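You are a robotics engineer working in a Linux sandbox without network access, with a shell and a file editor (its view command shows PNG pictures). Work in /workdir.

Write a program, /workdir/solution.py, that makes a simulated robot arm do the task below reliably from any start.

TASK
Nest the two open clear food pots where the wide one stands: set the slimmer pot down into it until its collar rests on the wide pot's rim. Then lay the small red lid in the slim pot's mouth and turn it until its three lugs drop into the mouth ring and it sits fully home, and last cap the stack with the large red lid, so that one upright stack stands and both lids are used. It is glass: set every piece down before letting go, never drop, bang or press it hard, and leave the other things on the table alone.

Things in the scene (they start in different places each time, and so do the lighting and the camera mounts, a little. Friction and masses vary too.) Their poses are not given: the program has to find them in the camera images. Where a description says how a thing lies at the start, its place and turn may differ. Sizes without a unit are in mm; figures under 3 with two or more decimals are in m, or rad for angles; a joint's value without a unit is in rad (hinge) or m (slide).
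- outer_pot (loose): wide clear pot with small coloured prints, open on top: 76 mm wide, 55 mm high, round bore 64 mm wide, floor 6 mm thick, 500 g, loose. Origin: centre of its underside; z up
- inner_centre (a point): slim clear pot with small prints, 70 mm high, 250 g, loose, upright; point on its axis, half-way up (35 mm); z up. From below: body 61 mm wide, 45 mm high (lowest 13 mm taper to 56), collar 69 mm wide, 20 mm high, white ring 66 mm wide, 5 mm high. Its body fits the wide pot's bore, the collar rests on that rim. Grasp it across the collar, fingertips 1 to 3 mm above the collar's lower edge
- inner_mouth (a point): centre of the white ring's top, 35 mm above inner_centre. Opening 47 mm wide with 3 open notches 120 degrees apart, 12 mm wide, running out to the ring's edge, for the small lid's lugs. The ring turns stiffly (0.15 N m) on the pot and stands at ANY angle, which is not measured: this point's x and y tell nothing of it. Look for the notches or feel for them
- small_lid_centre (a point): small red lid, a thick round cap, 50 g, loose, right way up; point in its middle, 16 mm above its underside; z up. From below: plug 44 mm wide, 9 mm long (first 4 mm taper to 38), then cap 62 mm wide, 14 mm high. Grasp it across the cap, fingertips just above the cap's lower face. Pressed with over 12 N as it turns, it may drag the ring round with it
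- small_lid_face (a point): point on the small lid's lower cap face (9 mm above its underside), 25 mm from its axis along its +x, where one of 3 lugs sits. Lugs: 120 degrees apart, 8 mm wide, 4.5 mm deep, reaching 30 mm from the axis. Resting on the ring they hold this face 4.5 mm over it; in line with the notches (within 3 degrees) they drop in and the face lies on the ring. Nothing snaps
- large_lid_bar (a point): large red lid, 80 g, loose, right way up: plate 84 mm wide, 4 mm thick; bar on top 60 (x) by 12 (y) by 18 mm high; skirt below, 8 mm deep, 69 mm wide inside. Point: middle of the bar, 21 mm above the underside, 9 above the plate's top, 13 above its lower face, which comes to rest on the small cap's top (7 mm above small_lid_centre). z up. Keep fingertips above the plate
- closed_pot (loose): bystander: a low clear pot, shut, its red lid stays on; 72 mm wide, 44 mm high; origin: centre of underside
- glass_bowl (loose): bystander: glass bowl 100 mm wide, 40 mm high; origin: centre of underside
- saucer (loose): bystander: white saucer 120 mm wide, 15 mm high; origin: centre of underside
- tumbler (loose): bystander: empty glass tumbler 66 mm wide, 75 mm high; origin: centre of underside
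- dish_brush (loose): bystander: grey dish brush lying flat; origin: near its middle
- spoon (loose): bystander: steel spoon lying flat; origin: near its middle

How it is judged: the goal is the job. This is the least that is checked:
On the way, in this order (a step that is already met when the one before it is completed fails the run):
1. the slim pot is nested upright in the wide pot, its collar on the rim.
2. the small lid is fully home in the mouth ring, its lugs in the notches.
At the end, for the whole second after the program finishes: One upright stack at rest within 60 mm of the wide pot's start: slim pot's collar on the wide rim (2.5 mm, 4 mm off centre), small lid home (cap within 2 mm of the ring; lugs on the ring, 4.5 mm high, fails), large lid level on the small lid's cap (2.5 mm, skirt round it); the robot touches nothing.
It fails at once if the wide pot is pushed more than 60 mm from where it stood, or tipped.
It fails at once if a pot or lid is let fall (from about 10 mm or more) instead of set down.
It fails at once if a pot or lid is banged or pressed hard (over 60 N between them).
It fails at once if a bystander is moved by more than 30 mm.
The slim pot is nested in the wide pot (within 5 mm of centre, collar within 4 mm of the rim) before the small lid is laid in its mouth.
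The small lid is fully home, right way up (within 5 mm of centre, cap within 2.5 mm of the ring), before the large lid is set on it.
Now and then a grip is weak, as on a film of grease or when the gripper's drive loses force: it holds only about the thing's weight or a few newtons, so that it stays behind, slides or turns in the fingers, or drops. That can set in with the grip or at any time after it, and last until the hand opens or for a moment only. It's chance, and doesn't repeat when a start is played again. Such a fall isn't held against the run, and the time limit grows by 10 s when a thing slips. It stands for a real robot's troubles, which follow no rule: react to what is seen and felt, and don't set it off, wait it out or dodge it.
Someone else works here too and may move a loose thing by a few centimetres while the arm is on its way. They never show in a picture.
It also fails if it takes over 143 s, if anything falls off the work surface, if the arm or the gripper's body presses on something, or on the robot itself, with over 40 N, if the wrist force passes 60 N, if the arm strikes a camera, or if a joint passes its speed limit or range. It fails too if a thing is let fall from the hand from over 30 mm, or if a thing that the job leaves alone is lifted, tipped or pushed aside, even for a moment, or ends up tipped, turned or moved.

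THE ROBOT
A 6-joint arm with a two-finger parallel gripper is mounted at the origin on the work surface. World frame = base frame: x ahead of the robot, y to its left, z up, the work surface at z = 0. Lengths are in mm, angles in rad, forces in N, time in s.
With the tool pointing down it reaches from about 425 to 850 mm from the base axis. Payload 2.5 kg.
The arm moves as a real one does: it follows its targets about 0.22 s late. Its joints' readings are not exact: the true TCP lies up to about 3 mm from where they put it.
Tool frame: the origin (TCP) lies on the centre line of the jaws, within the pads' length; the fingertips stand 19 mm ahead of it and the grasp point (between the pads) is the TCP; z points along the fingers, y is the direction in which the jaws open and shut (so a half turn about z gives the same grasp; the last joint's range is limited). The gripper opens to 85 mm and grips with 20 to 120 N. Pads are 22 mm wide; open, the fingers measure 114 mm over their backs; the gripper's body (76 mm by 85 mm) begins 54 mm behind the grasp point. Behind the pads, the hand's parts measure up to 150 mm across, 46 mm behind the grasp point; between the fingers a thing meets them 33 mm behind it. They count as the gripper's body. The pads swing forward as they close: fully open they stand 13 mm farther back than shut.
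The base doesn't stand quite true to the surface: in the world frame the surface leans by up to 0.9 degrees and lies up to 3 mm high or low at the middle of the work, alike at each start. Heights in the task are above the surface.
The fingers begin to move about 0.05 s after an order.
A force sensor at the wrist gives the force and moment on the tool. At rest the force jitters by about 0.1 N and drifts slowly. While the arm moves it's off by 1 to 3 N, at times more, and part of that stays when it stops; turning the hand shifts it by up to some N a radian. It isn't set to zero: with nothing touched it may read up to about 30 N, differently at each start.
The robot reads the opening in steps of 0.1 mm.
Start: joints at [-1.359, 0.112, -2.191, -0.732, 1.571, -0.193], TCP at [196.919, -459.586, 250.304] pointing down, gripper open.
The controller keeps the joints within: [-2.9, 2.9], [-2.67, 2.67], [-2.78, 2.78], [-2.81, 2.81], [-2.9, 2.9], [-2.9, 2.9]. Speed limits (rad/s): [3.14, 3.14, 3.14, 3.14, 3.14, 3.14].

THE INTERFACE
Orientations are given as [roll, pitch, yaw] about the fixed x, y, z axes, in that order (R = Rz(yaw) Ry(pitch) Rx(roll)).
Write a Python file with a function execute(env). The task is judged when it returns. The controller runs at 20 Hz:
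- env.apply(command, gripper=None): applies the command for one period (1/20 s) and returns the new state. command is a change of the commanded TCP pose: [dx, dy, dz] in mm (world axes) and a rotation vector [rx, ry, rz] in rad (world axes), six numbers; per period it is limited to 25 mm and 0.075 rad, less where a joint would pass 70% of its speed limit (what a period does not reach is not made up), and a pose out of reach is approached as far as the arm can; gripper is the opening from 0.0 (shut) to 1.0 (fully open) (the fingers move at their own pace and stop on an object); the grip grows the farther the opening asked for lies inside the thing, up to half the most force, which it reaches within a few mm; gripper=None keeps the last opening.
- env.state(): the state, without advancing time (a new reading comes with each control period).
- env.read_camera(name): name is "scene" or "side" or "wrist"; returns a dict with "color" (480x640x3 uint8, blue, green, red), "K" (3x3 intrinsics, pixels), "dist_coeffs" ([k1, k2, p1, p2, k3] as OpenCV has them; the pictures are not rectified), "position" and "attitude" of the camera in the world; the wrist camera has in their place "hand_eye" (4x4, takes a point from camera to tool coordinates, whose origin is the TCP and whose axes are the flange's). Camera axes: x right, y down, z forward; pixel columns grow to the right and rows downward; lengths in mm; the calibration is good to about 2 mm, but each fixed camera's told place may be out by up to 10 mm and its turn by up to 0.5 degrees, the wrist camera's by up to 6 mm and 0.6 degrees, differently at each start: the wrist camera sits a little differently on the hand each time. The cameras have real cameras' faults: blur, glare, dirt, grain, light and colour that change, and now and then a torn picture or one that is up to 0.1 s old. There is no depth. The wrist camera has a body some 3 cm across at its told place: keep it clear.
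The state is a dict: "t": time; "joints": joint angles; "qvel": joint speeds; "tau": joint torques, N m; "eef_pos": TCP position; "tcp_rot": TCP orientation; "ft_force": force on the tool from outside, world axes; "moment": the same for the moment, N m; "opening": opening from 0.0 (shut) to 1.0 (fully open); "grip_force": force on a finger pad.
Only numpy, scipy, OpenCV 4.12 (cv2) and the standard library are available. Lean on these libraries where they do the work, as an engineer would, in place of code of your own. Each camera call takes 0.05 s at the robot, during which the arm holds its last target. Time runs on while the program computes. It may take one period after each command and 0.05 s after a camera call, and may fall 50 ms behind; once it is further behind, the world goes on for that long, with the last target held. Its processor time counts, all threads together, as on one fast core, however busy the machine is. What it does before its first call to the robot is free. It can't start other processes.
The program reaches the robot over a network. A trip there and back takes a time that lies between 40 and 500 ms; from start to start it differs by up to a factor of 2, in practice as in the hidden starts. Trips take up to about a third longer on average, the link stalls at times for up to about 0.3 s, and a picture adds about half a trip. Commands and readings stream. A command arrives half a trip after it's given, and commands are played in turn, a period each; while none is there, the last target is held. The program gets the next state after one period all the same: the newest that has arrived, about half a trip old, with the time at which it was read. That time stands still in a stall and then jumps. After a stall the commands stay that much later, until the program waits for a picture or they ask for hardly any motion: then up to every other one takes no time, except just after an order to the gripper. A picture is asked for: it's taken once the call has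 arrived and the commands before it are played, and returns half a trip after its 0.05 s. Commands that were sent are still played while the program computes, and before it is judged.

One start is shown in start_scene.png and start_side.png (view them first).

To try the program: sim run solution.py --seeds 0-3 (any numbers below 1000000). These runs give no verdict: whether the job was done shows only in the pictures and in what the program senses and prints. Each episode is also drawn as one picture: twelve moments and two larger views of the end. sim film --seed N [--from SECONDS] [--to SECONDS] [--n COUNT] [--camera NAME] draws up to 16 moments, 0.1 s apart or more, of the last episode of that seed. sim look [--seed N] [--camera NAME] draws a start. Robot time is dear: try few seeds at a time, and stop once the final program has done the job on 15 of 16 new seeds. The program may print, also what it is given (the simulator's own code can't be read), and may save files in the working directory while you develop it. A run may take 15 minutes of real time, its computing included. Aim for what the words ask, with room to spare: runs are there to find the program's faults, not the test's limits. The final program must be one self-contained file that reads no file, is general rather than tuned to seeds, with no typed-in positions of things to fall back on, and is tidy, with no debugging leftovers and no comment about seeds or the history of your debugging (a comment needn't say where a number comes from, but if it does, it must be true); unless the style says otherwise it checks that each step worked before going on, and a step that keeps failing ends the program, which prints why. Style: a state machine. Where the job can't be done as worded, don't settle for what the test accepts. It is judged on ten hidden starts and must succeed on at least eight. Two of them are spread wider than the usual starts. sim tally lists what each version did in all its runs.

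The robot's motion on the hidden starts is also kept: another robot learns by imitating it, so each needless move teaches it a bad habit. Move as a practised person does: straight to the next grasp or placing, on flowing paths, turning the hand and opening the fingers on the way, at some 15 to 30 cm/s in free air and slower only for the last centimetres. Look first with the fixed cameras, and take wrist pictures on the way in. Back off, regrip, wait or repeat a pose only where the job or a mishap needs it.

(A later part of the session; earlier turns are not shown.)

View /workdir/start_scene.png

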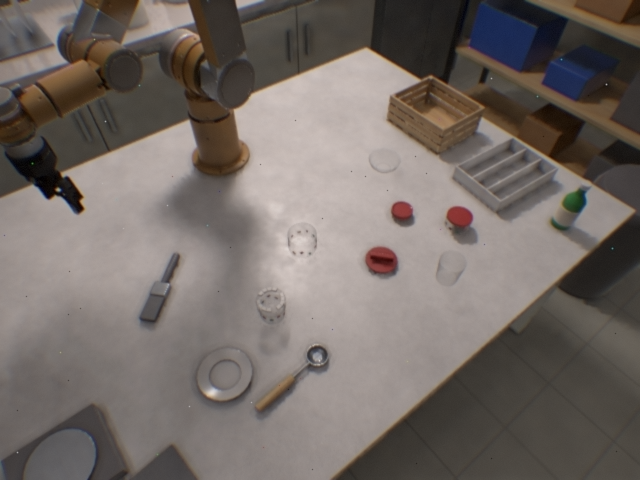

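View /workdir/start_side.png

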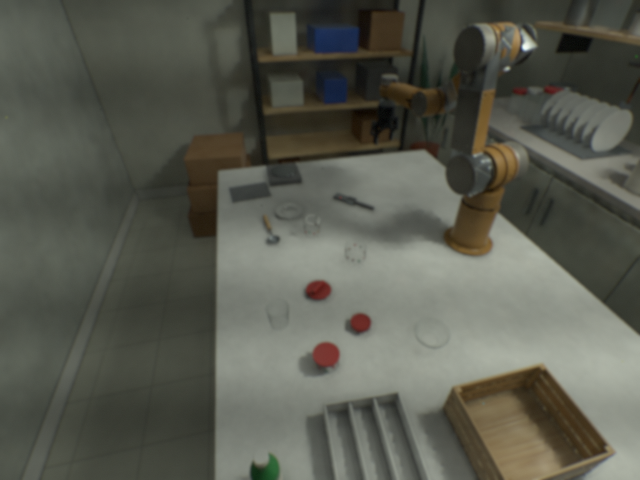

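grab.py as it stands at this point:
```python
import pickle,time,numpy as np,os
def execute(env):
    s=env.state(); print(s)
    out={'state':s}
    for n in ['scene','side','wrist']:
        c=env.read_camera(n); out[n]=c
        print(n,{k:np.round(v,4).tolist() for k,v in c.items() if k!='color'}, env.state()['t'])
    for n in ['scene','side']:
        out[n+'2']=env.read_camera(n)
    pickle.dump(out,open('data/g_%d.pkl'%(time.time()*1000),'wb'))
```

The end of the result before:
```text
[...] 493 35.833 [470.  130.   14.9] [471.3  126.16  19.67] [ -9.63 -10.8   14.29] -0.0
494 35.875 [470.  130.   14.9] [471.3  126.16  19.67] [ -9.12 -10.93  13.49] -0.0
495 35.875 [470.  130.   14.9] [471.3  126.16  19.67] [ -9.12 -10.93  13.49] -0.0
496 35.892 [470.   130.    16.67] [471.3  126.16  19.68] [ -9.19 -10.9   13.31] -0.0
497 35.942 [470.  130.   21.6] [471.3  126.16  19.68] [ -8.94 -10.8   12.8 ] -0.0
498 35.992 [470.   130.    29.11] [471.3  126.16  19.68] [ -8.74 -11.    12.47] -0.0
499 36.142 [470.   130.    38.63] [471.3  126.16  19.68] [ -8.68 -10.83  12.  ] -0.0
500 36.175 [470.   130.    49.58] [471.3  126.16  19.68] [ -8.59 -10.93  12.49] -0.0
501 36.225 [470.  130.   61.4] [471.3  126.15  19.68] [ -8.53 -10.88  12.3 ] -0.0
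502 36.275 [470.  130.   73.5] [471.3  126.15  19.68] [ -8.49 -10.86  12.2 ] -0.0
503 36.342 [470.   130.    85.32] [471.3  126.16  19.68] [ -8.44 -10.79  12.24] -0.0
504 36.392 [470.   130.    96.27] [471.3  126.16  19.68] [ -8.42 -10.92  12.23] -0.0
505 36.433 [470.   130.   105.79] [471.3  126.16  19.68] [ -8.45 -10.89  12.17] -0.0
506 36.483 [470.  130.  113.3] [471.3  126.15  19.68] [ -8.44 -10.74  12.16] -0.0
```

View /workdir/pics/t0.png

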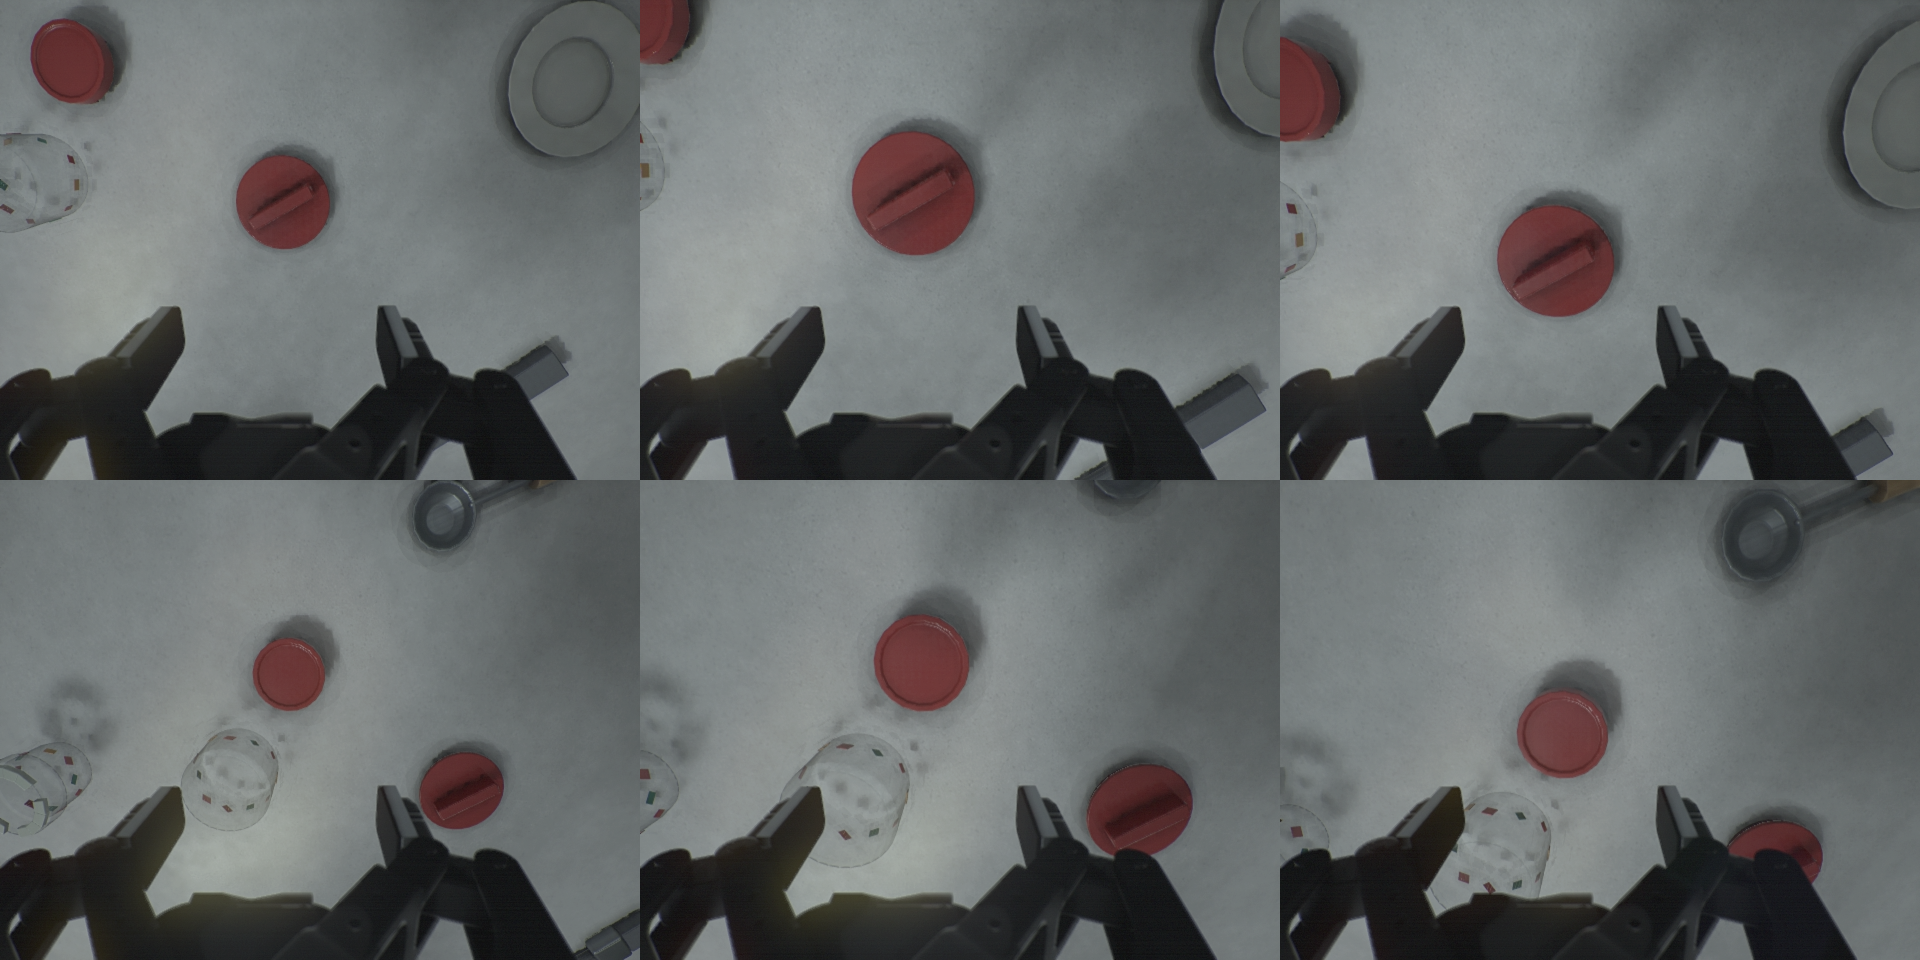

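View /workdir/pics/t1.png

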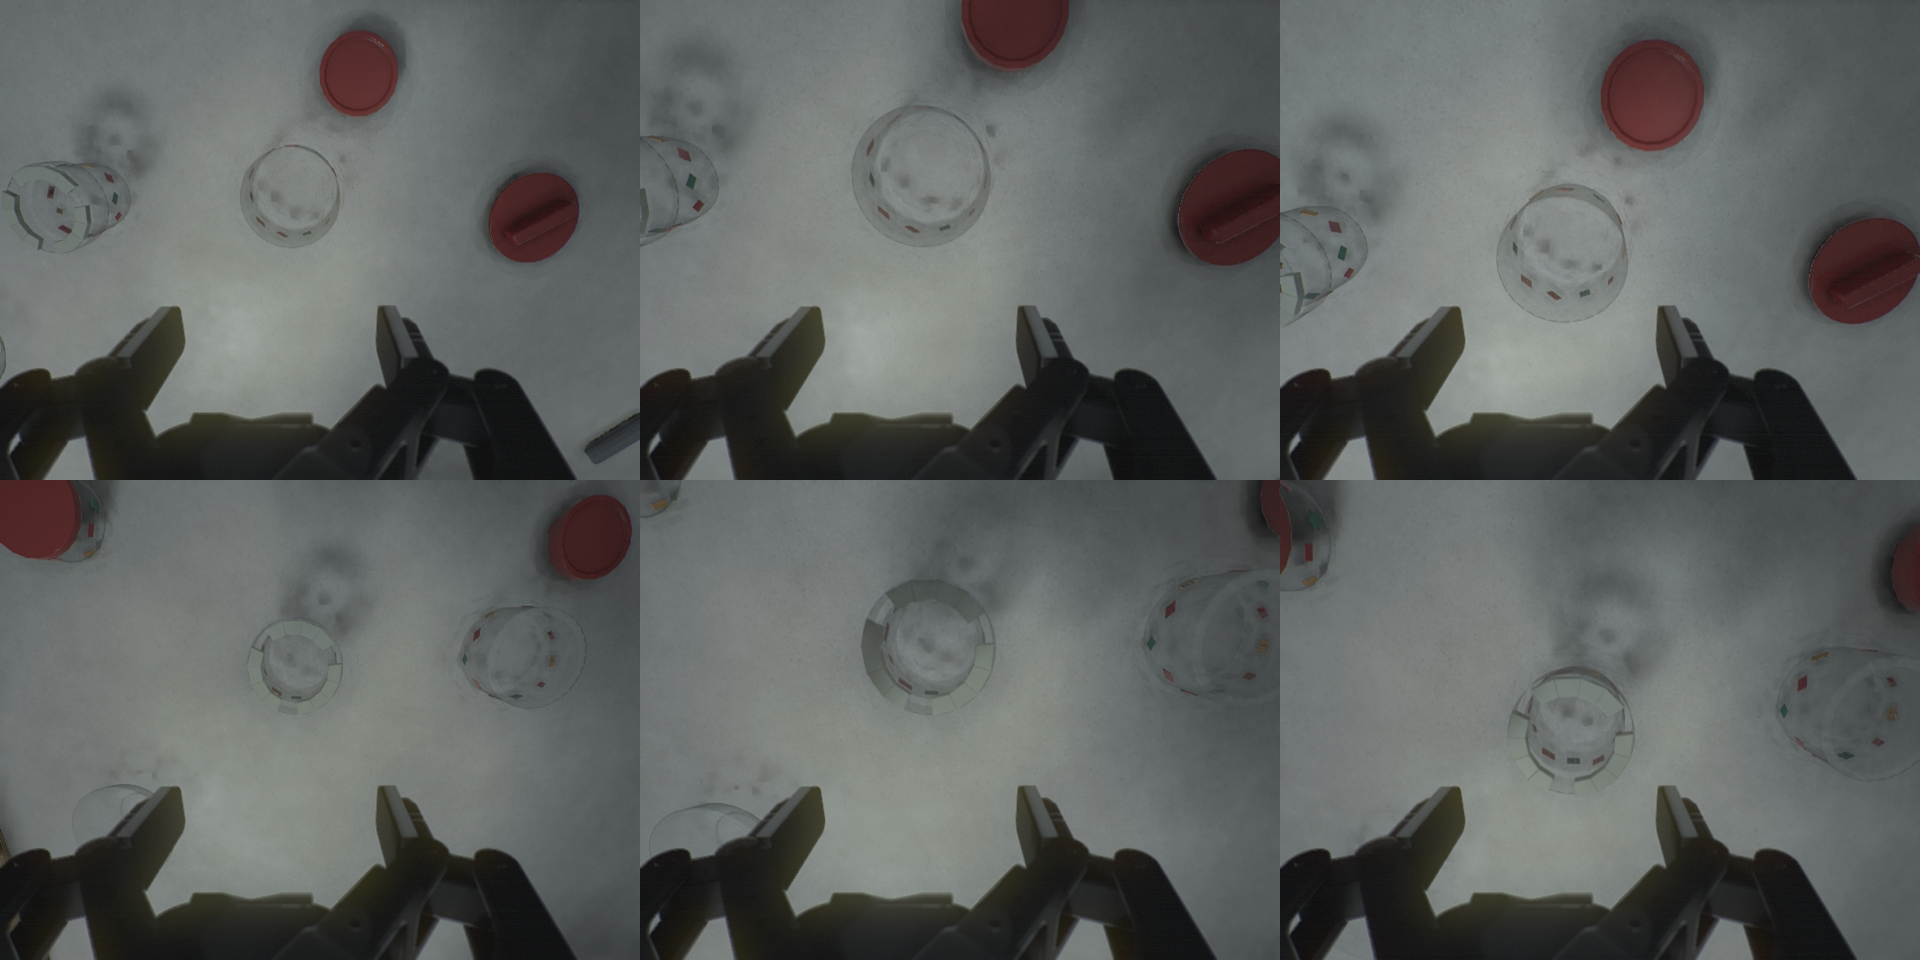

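```bash
cd /workdir; cat > an2.py <<'E'
import pickle,glob,numpy as np,cv2
log,pics=pickle.load(open(sorted(glob.glob('data/e1_*'))[-1],'rb'))
w=[p['color'] for p in pics if p['name']=='wrist']
def crop(i,x,y,r=85):
    a=w[i][max(y-r,0):y+r,max(x-r,0):x+r].astype(float); lo,hi=np.percentile(a,[.5,99.8]); a=np.clip((a-lo)/(hi-lo)*255,0,255).astype(np.uint8)
    return cv2.resize(a,(600,600),interpolation=cv2.INTER_CUBIC)
cv2.imwrite('pics/t0.png',np.vstack([np.hstack([crop(7,282,176),crop(8,282,250),crop(9,520,175)]),np.hstack([crop(10,290,168),crop(11,290,250),crop(6,70,205,70)]),np.hstack([crop(0,70,62,60),crop(9,590,55,50),crop(5,282,255,60)])]))
E
python3 an2.py
```

View /workdir/pics/t0.png

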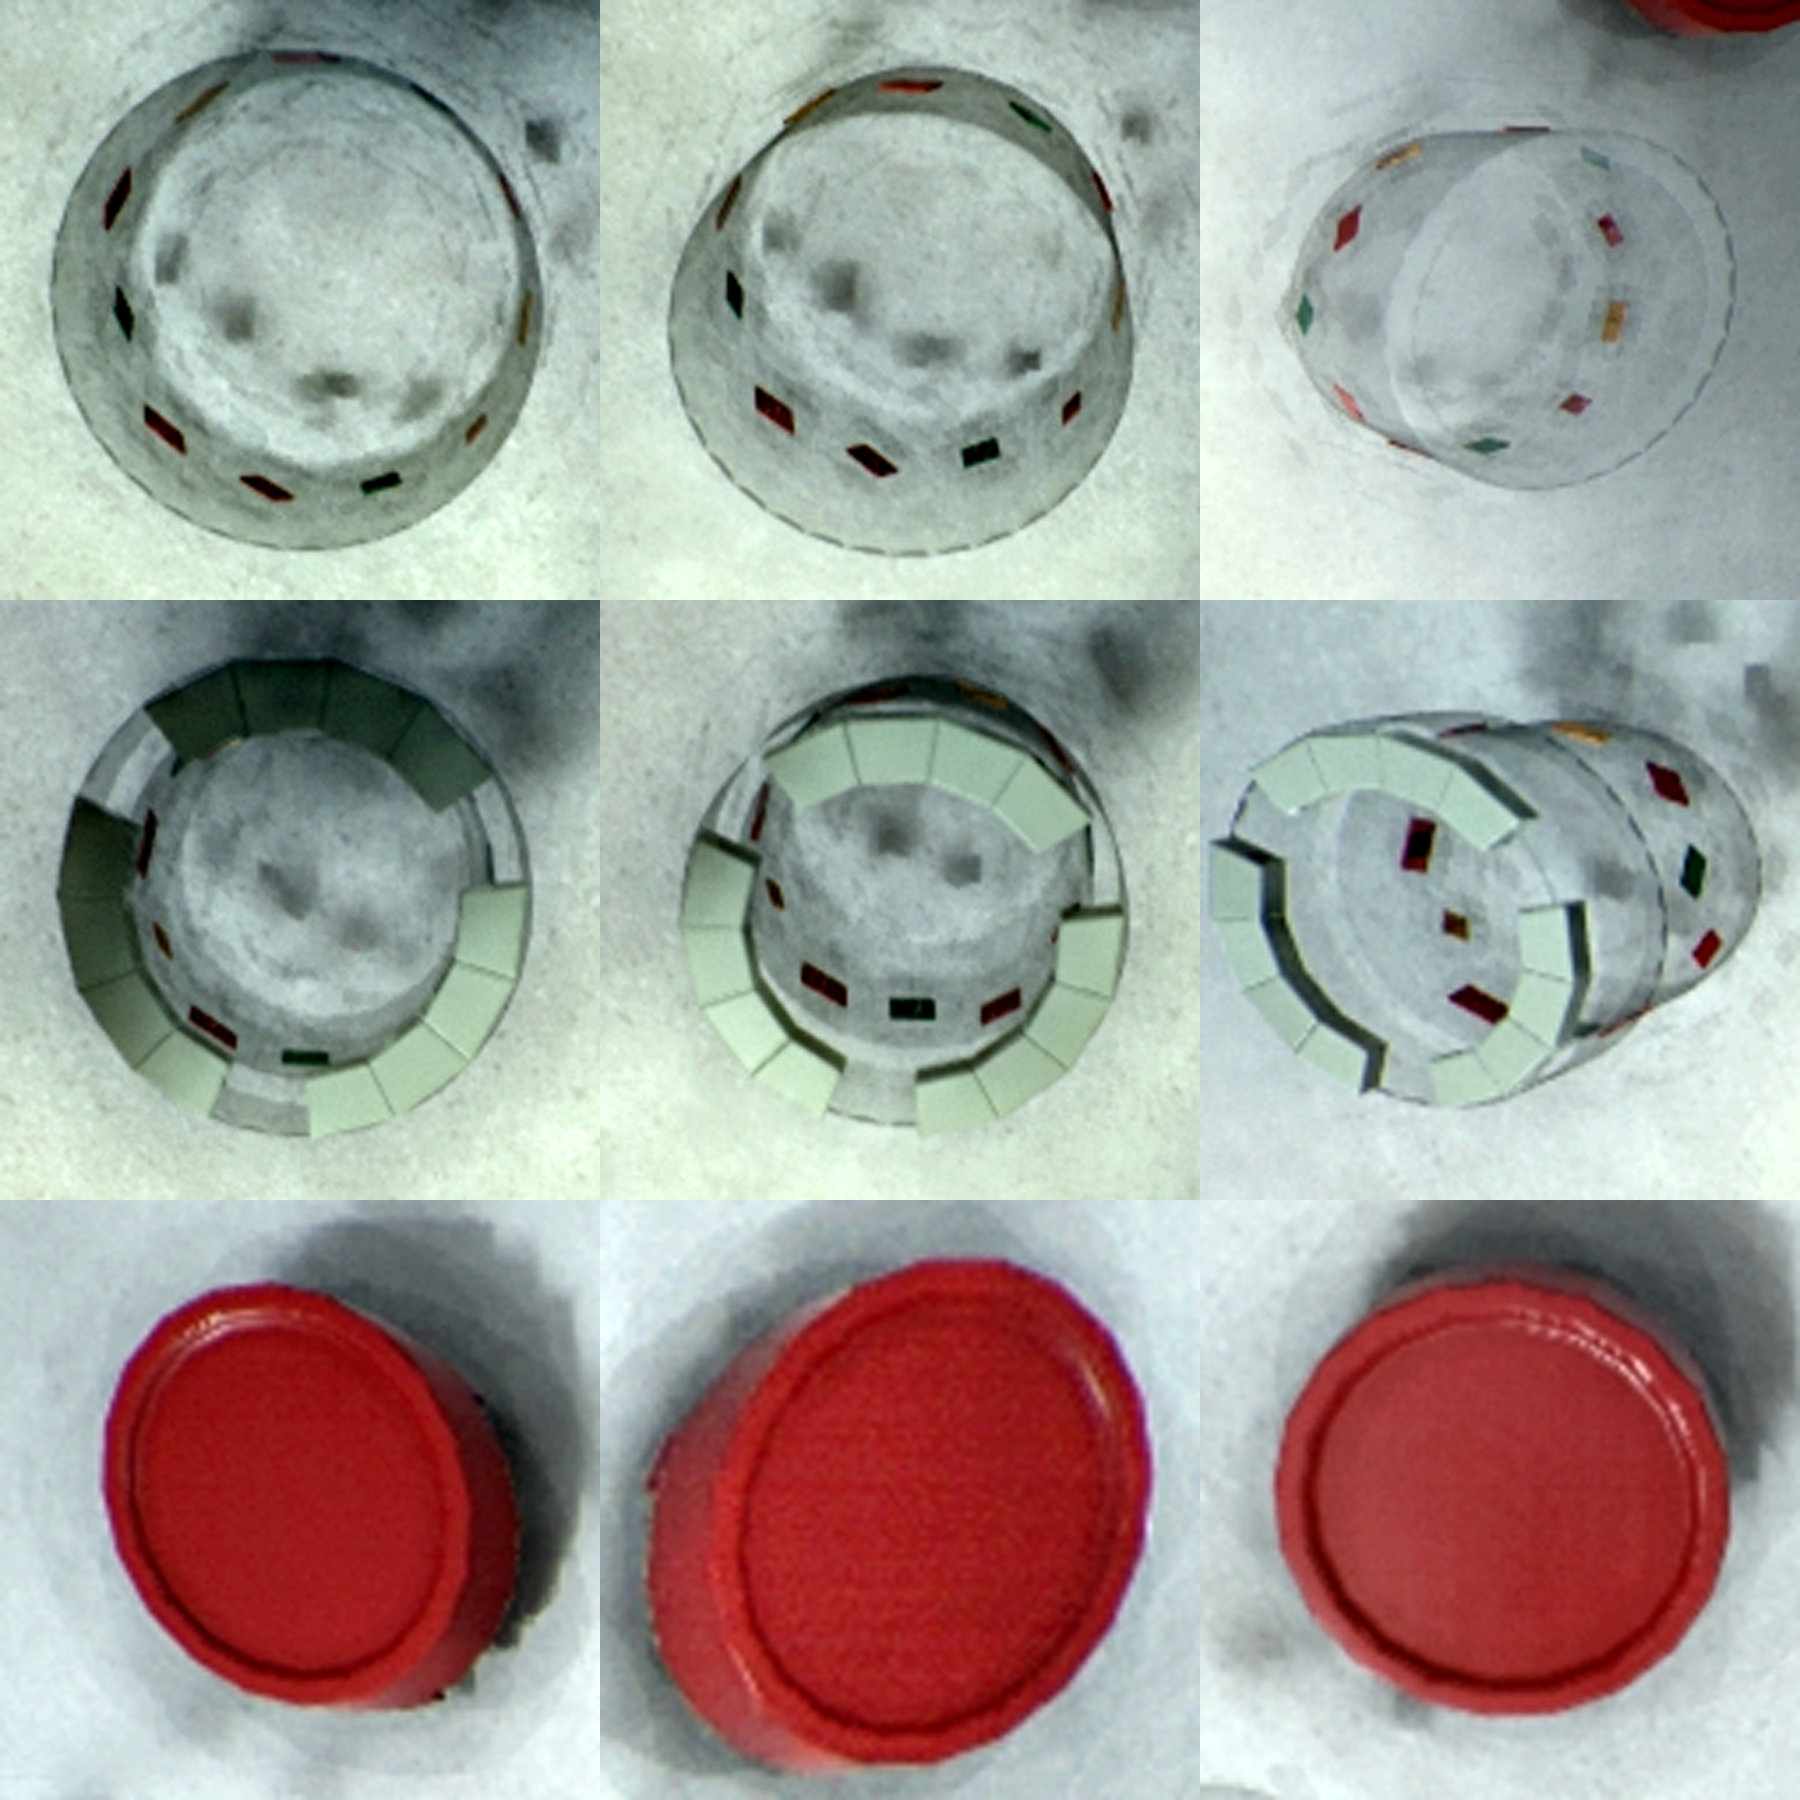

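```bash
cd /workdir; rm data/g_*; cat > grab.py <<'E'
import pickle,time,numpy as np,os
def execute(env):
    out={'state':env.state()}
    for n in ['scene','side','wrist']: out[n]=env.read_camera(n)
    k='%05d'%(abs(out['scene']['position'][0]*1000)%1e5); print(k,env.state()['t'],out['state']['joints'].round(4))
    pickle.dump(out,open('data/g_%s.pkl'%k,'wb'))
E
time sim run grab.py --seeds 0-15 | grep -A1 -E "printed|^seed" | grep -v -E "peaks|printed|--"
cat > an3.py <<'E'
import pickle,glob,numpy as np,cv2
f=sorted(glob.glob('data/g_*')); o=[pickle.load(open(g,'rb')) for g in f]
for n,sl in [('scene',np.s_[120:420,130:560]),('side',np.s_[150:450,130:560]),('wrist',np.s_[180:480,90:520])]:
    im=[cv2.putText(x[n]['color'][sl].copy(),g[7:12],(5,15),0,.5,(0,255,255)) for x,g in zip(o,f)]
    cv2.imwrite('pics/t_%s.png'%n,np.vstack([np.hstack(im[i*4:i*4+4]) for i in range(4)]))
E
python3 an3.py
```

View /workdir/pics/t_scene.png

View /workdir/pics/t_side.png

View /workdir/pics/t_wrist.png

```text
seed 0: ran (3.63 s)
    34164 2.0833 [-1.3585  0.1115 -2.198  -0.7272  1.5708 -0.1925]
seed 1: ran (3.73 s)
    39070 2.1333 [-1.3585  0.1115 -2.198  -0.7272  1.5708 -0.1925]
seed 2: ran (2.7 s)
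    52355 1.2667 [-1.3585  0.1115 -2.198  -0.7272  1.5708 -0.1925]
seed 3: ran (3.67 s)
    52866 2.1417 [-1.3585  0.1115 -2.198  -0.7272  1.5708 -0.1925]
seed 4: ran (3.38 s)
    49983 1.85 [-1.3585  0.1115 -2.198  -0.7272  1.5708 -0.1925]
seed 5: ran (3.53 s)
    42548 1.9833 [-1.3585  0.1115 -2.198  -0.7272  1.5708 -0.1925]
seed 6: ran (3.64 s)
    36841 2.125 [-1.3585  0.1115 -2.198  -0.7272  1.5708 -0.1925]
seed 7: ran (2.68 s)
    27720 1.2083 [-1.3585  0.1115 -2.198  -0.7272  1.5708 -0.1925]
seed 8: ran (2.77 s)
    70152 1.3417 [-1.3585  0.1115 -2.198  -0.7272  1.5708 -0.1925]
seed 9: ran (2.83 s)
    39527 1.3417 [-1.3585  0.1115 -2.198  -0.7272  1.5708 -0.1925]
seed 10: ran (2.68 s)
    37422 1.25 [-1.3585  0.1115 -2.198  -0.7272  1.5708 -0.1925]
seed 11: ran (3.19 s)
    28336 1.7 [-1.3585  0.1115 -2.198  -0.7272  1.5708 -0.1925]
seed 12: ran (2.64 s)
    40014 1.2083 [-1.3585  0.1115 -2.198  -0.7272  1.5708 -0.1925]
seed 13: ran (3.32 s)
    56530 1.8 [-1.3585  0.1115 -2.198  -0.7272  1.5708 -0.1925]
seed 14: ran (3.62 s)
    51998 2.0917 [-1.3585  0.1115 -2.198  -0.7272  1.5708 -0.1925]
seed 15: ran (2.71 s)
    35092 1.2667 [-1.3585  0.1115 -2.198  -0.7272  1.5708 -0.1925]

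real	0m50.901s
user	0m0.047s
sys	0m0.013s
```

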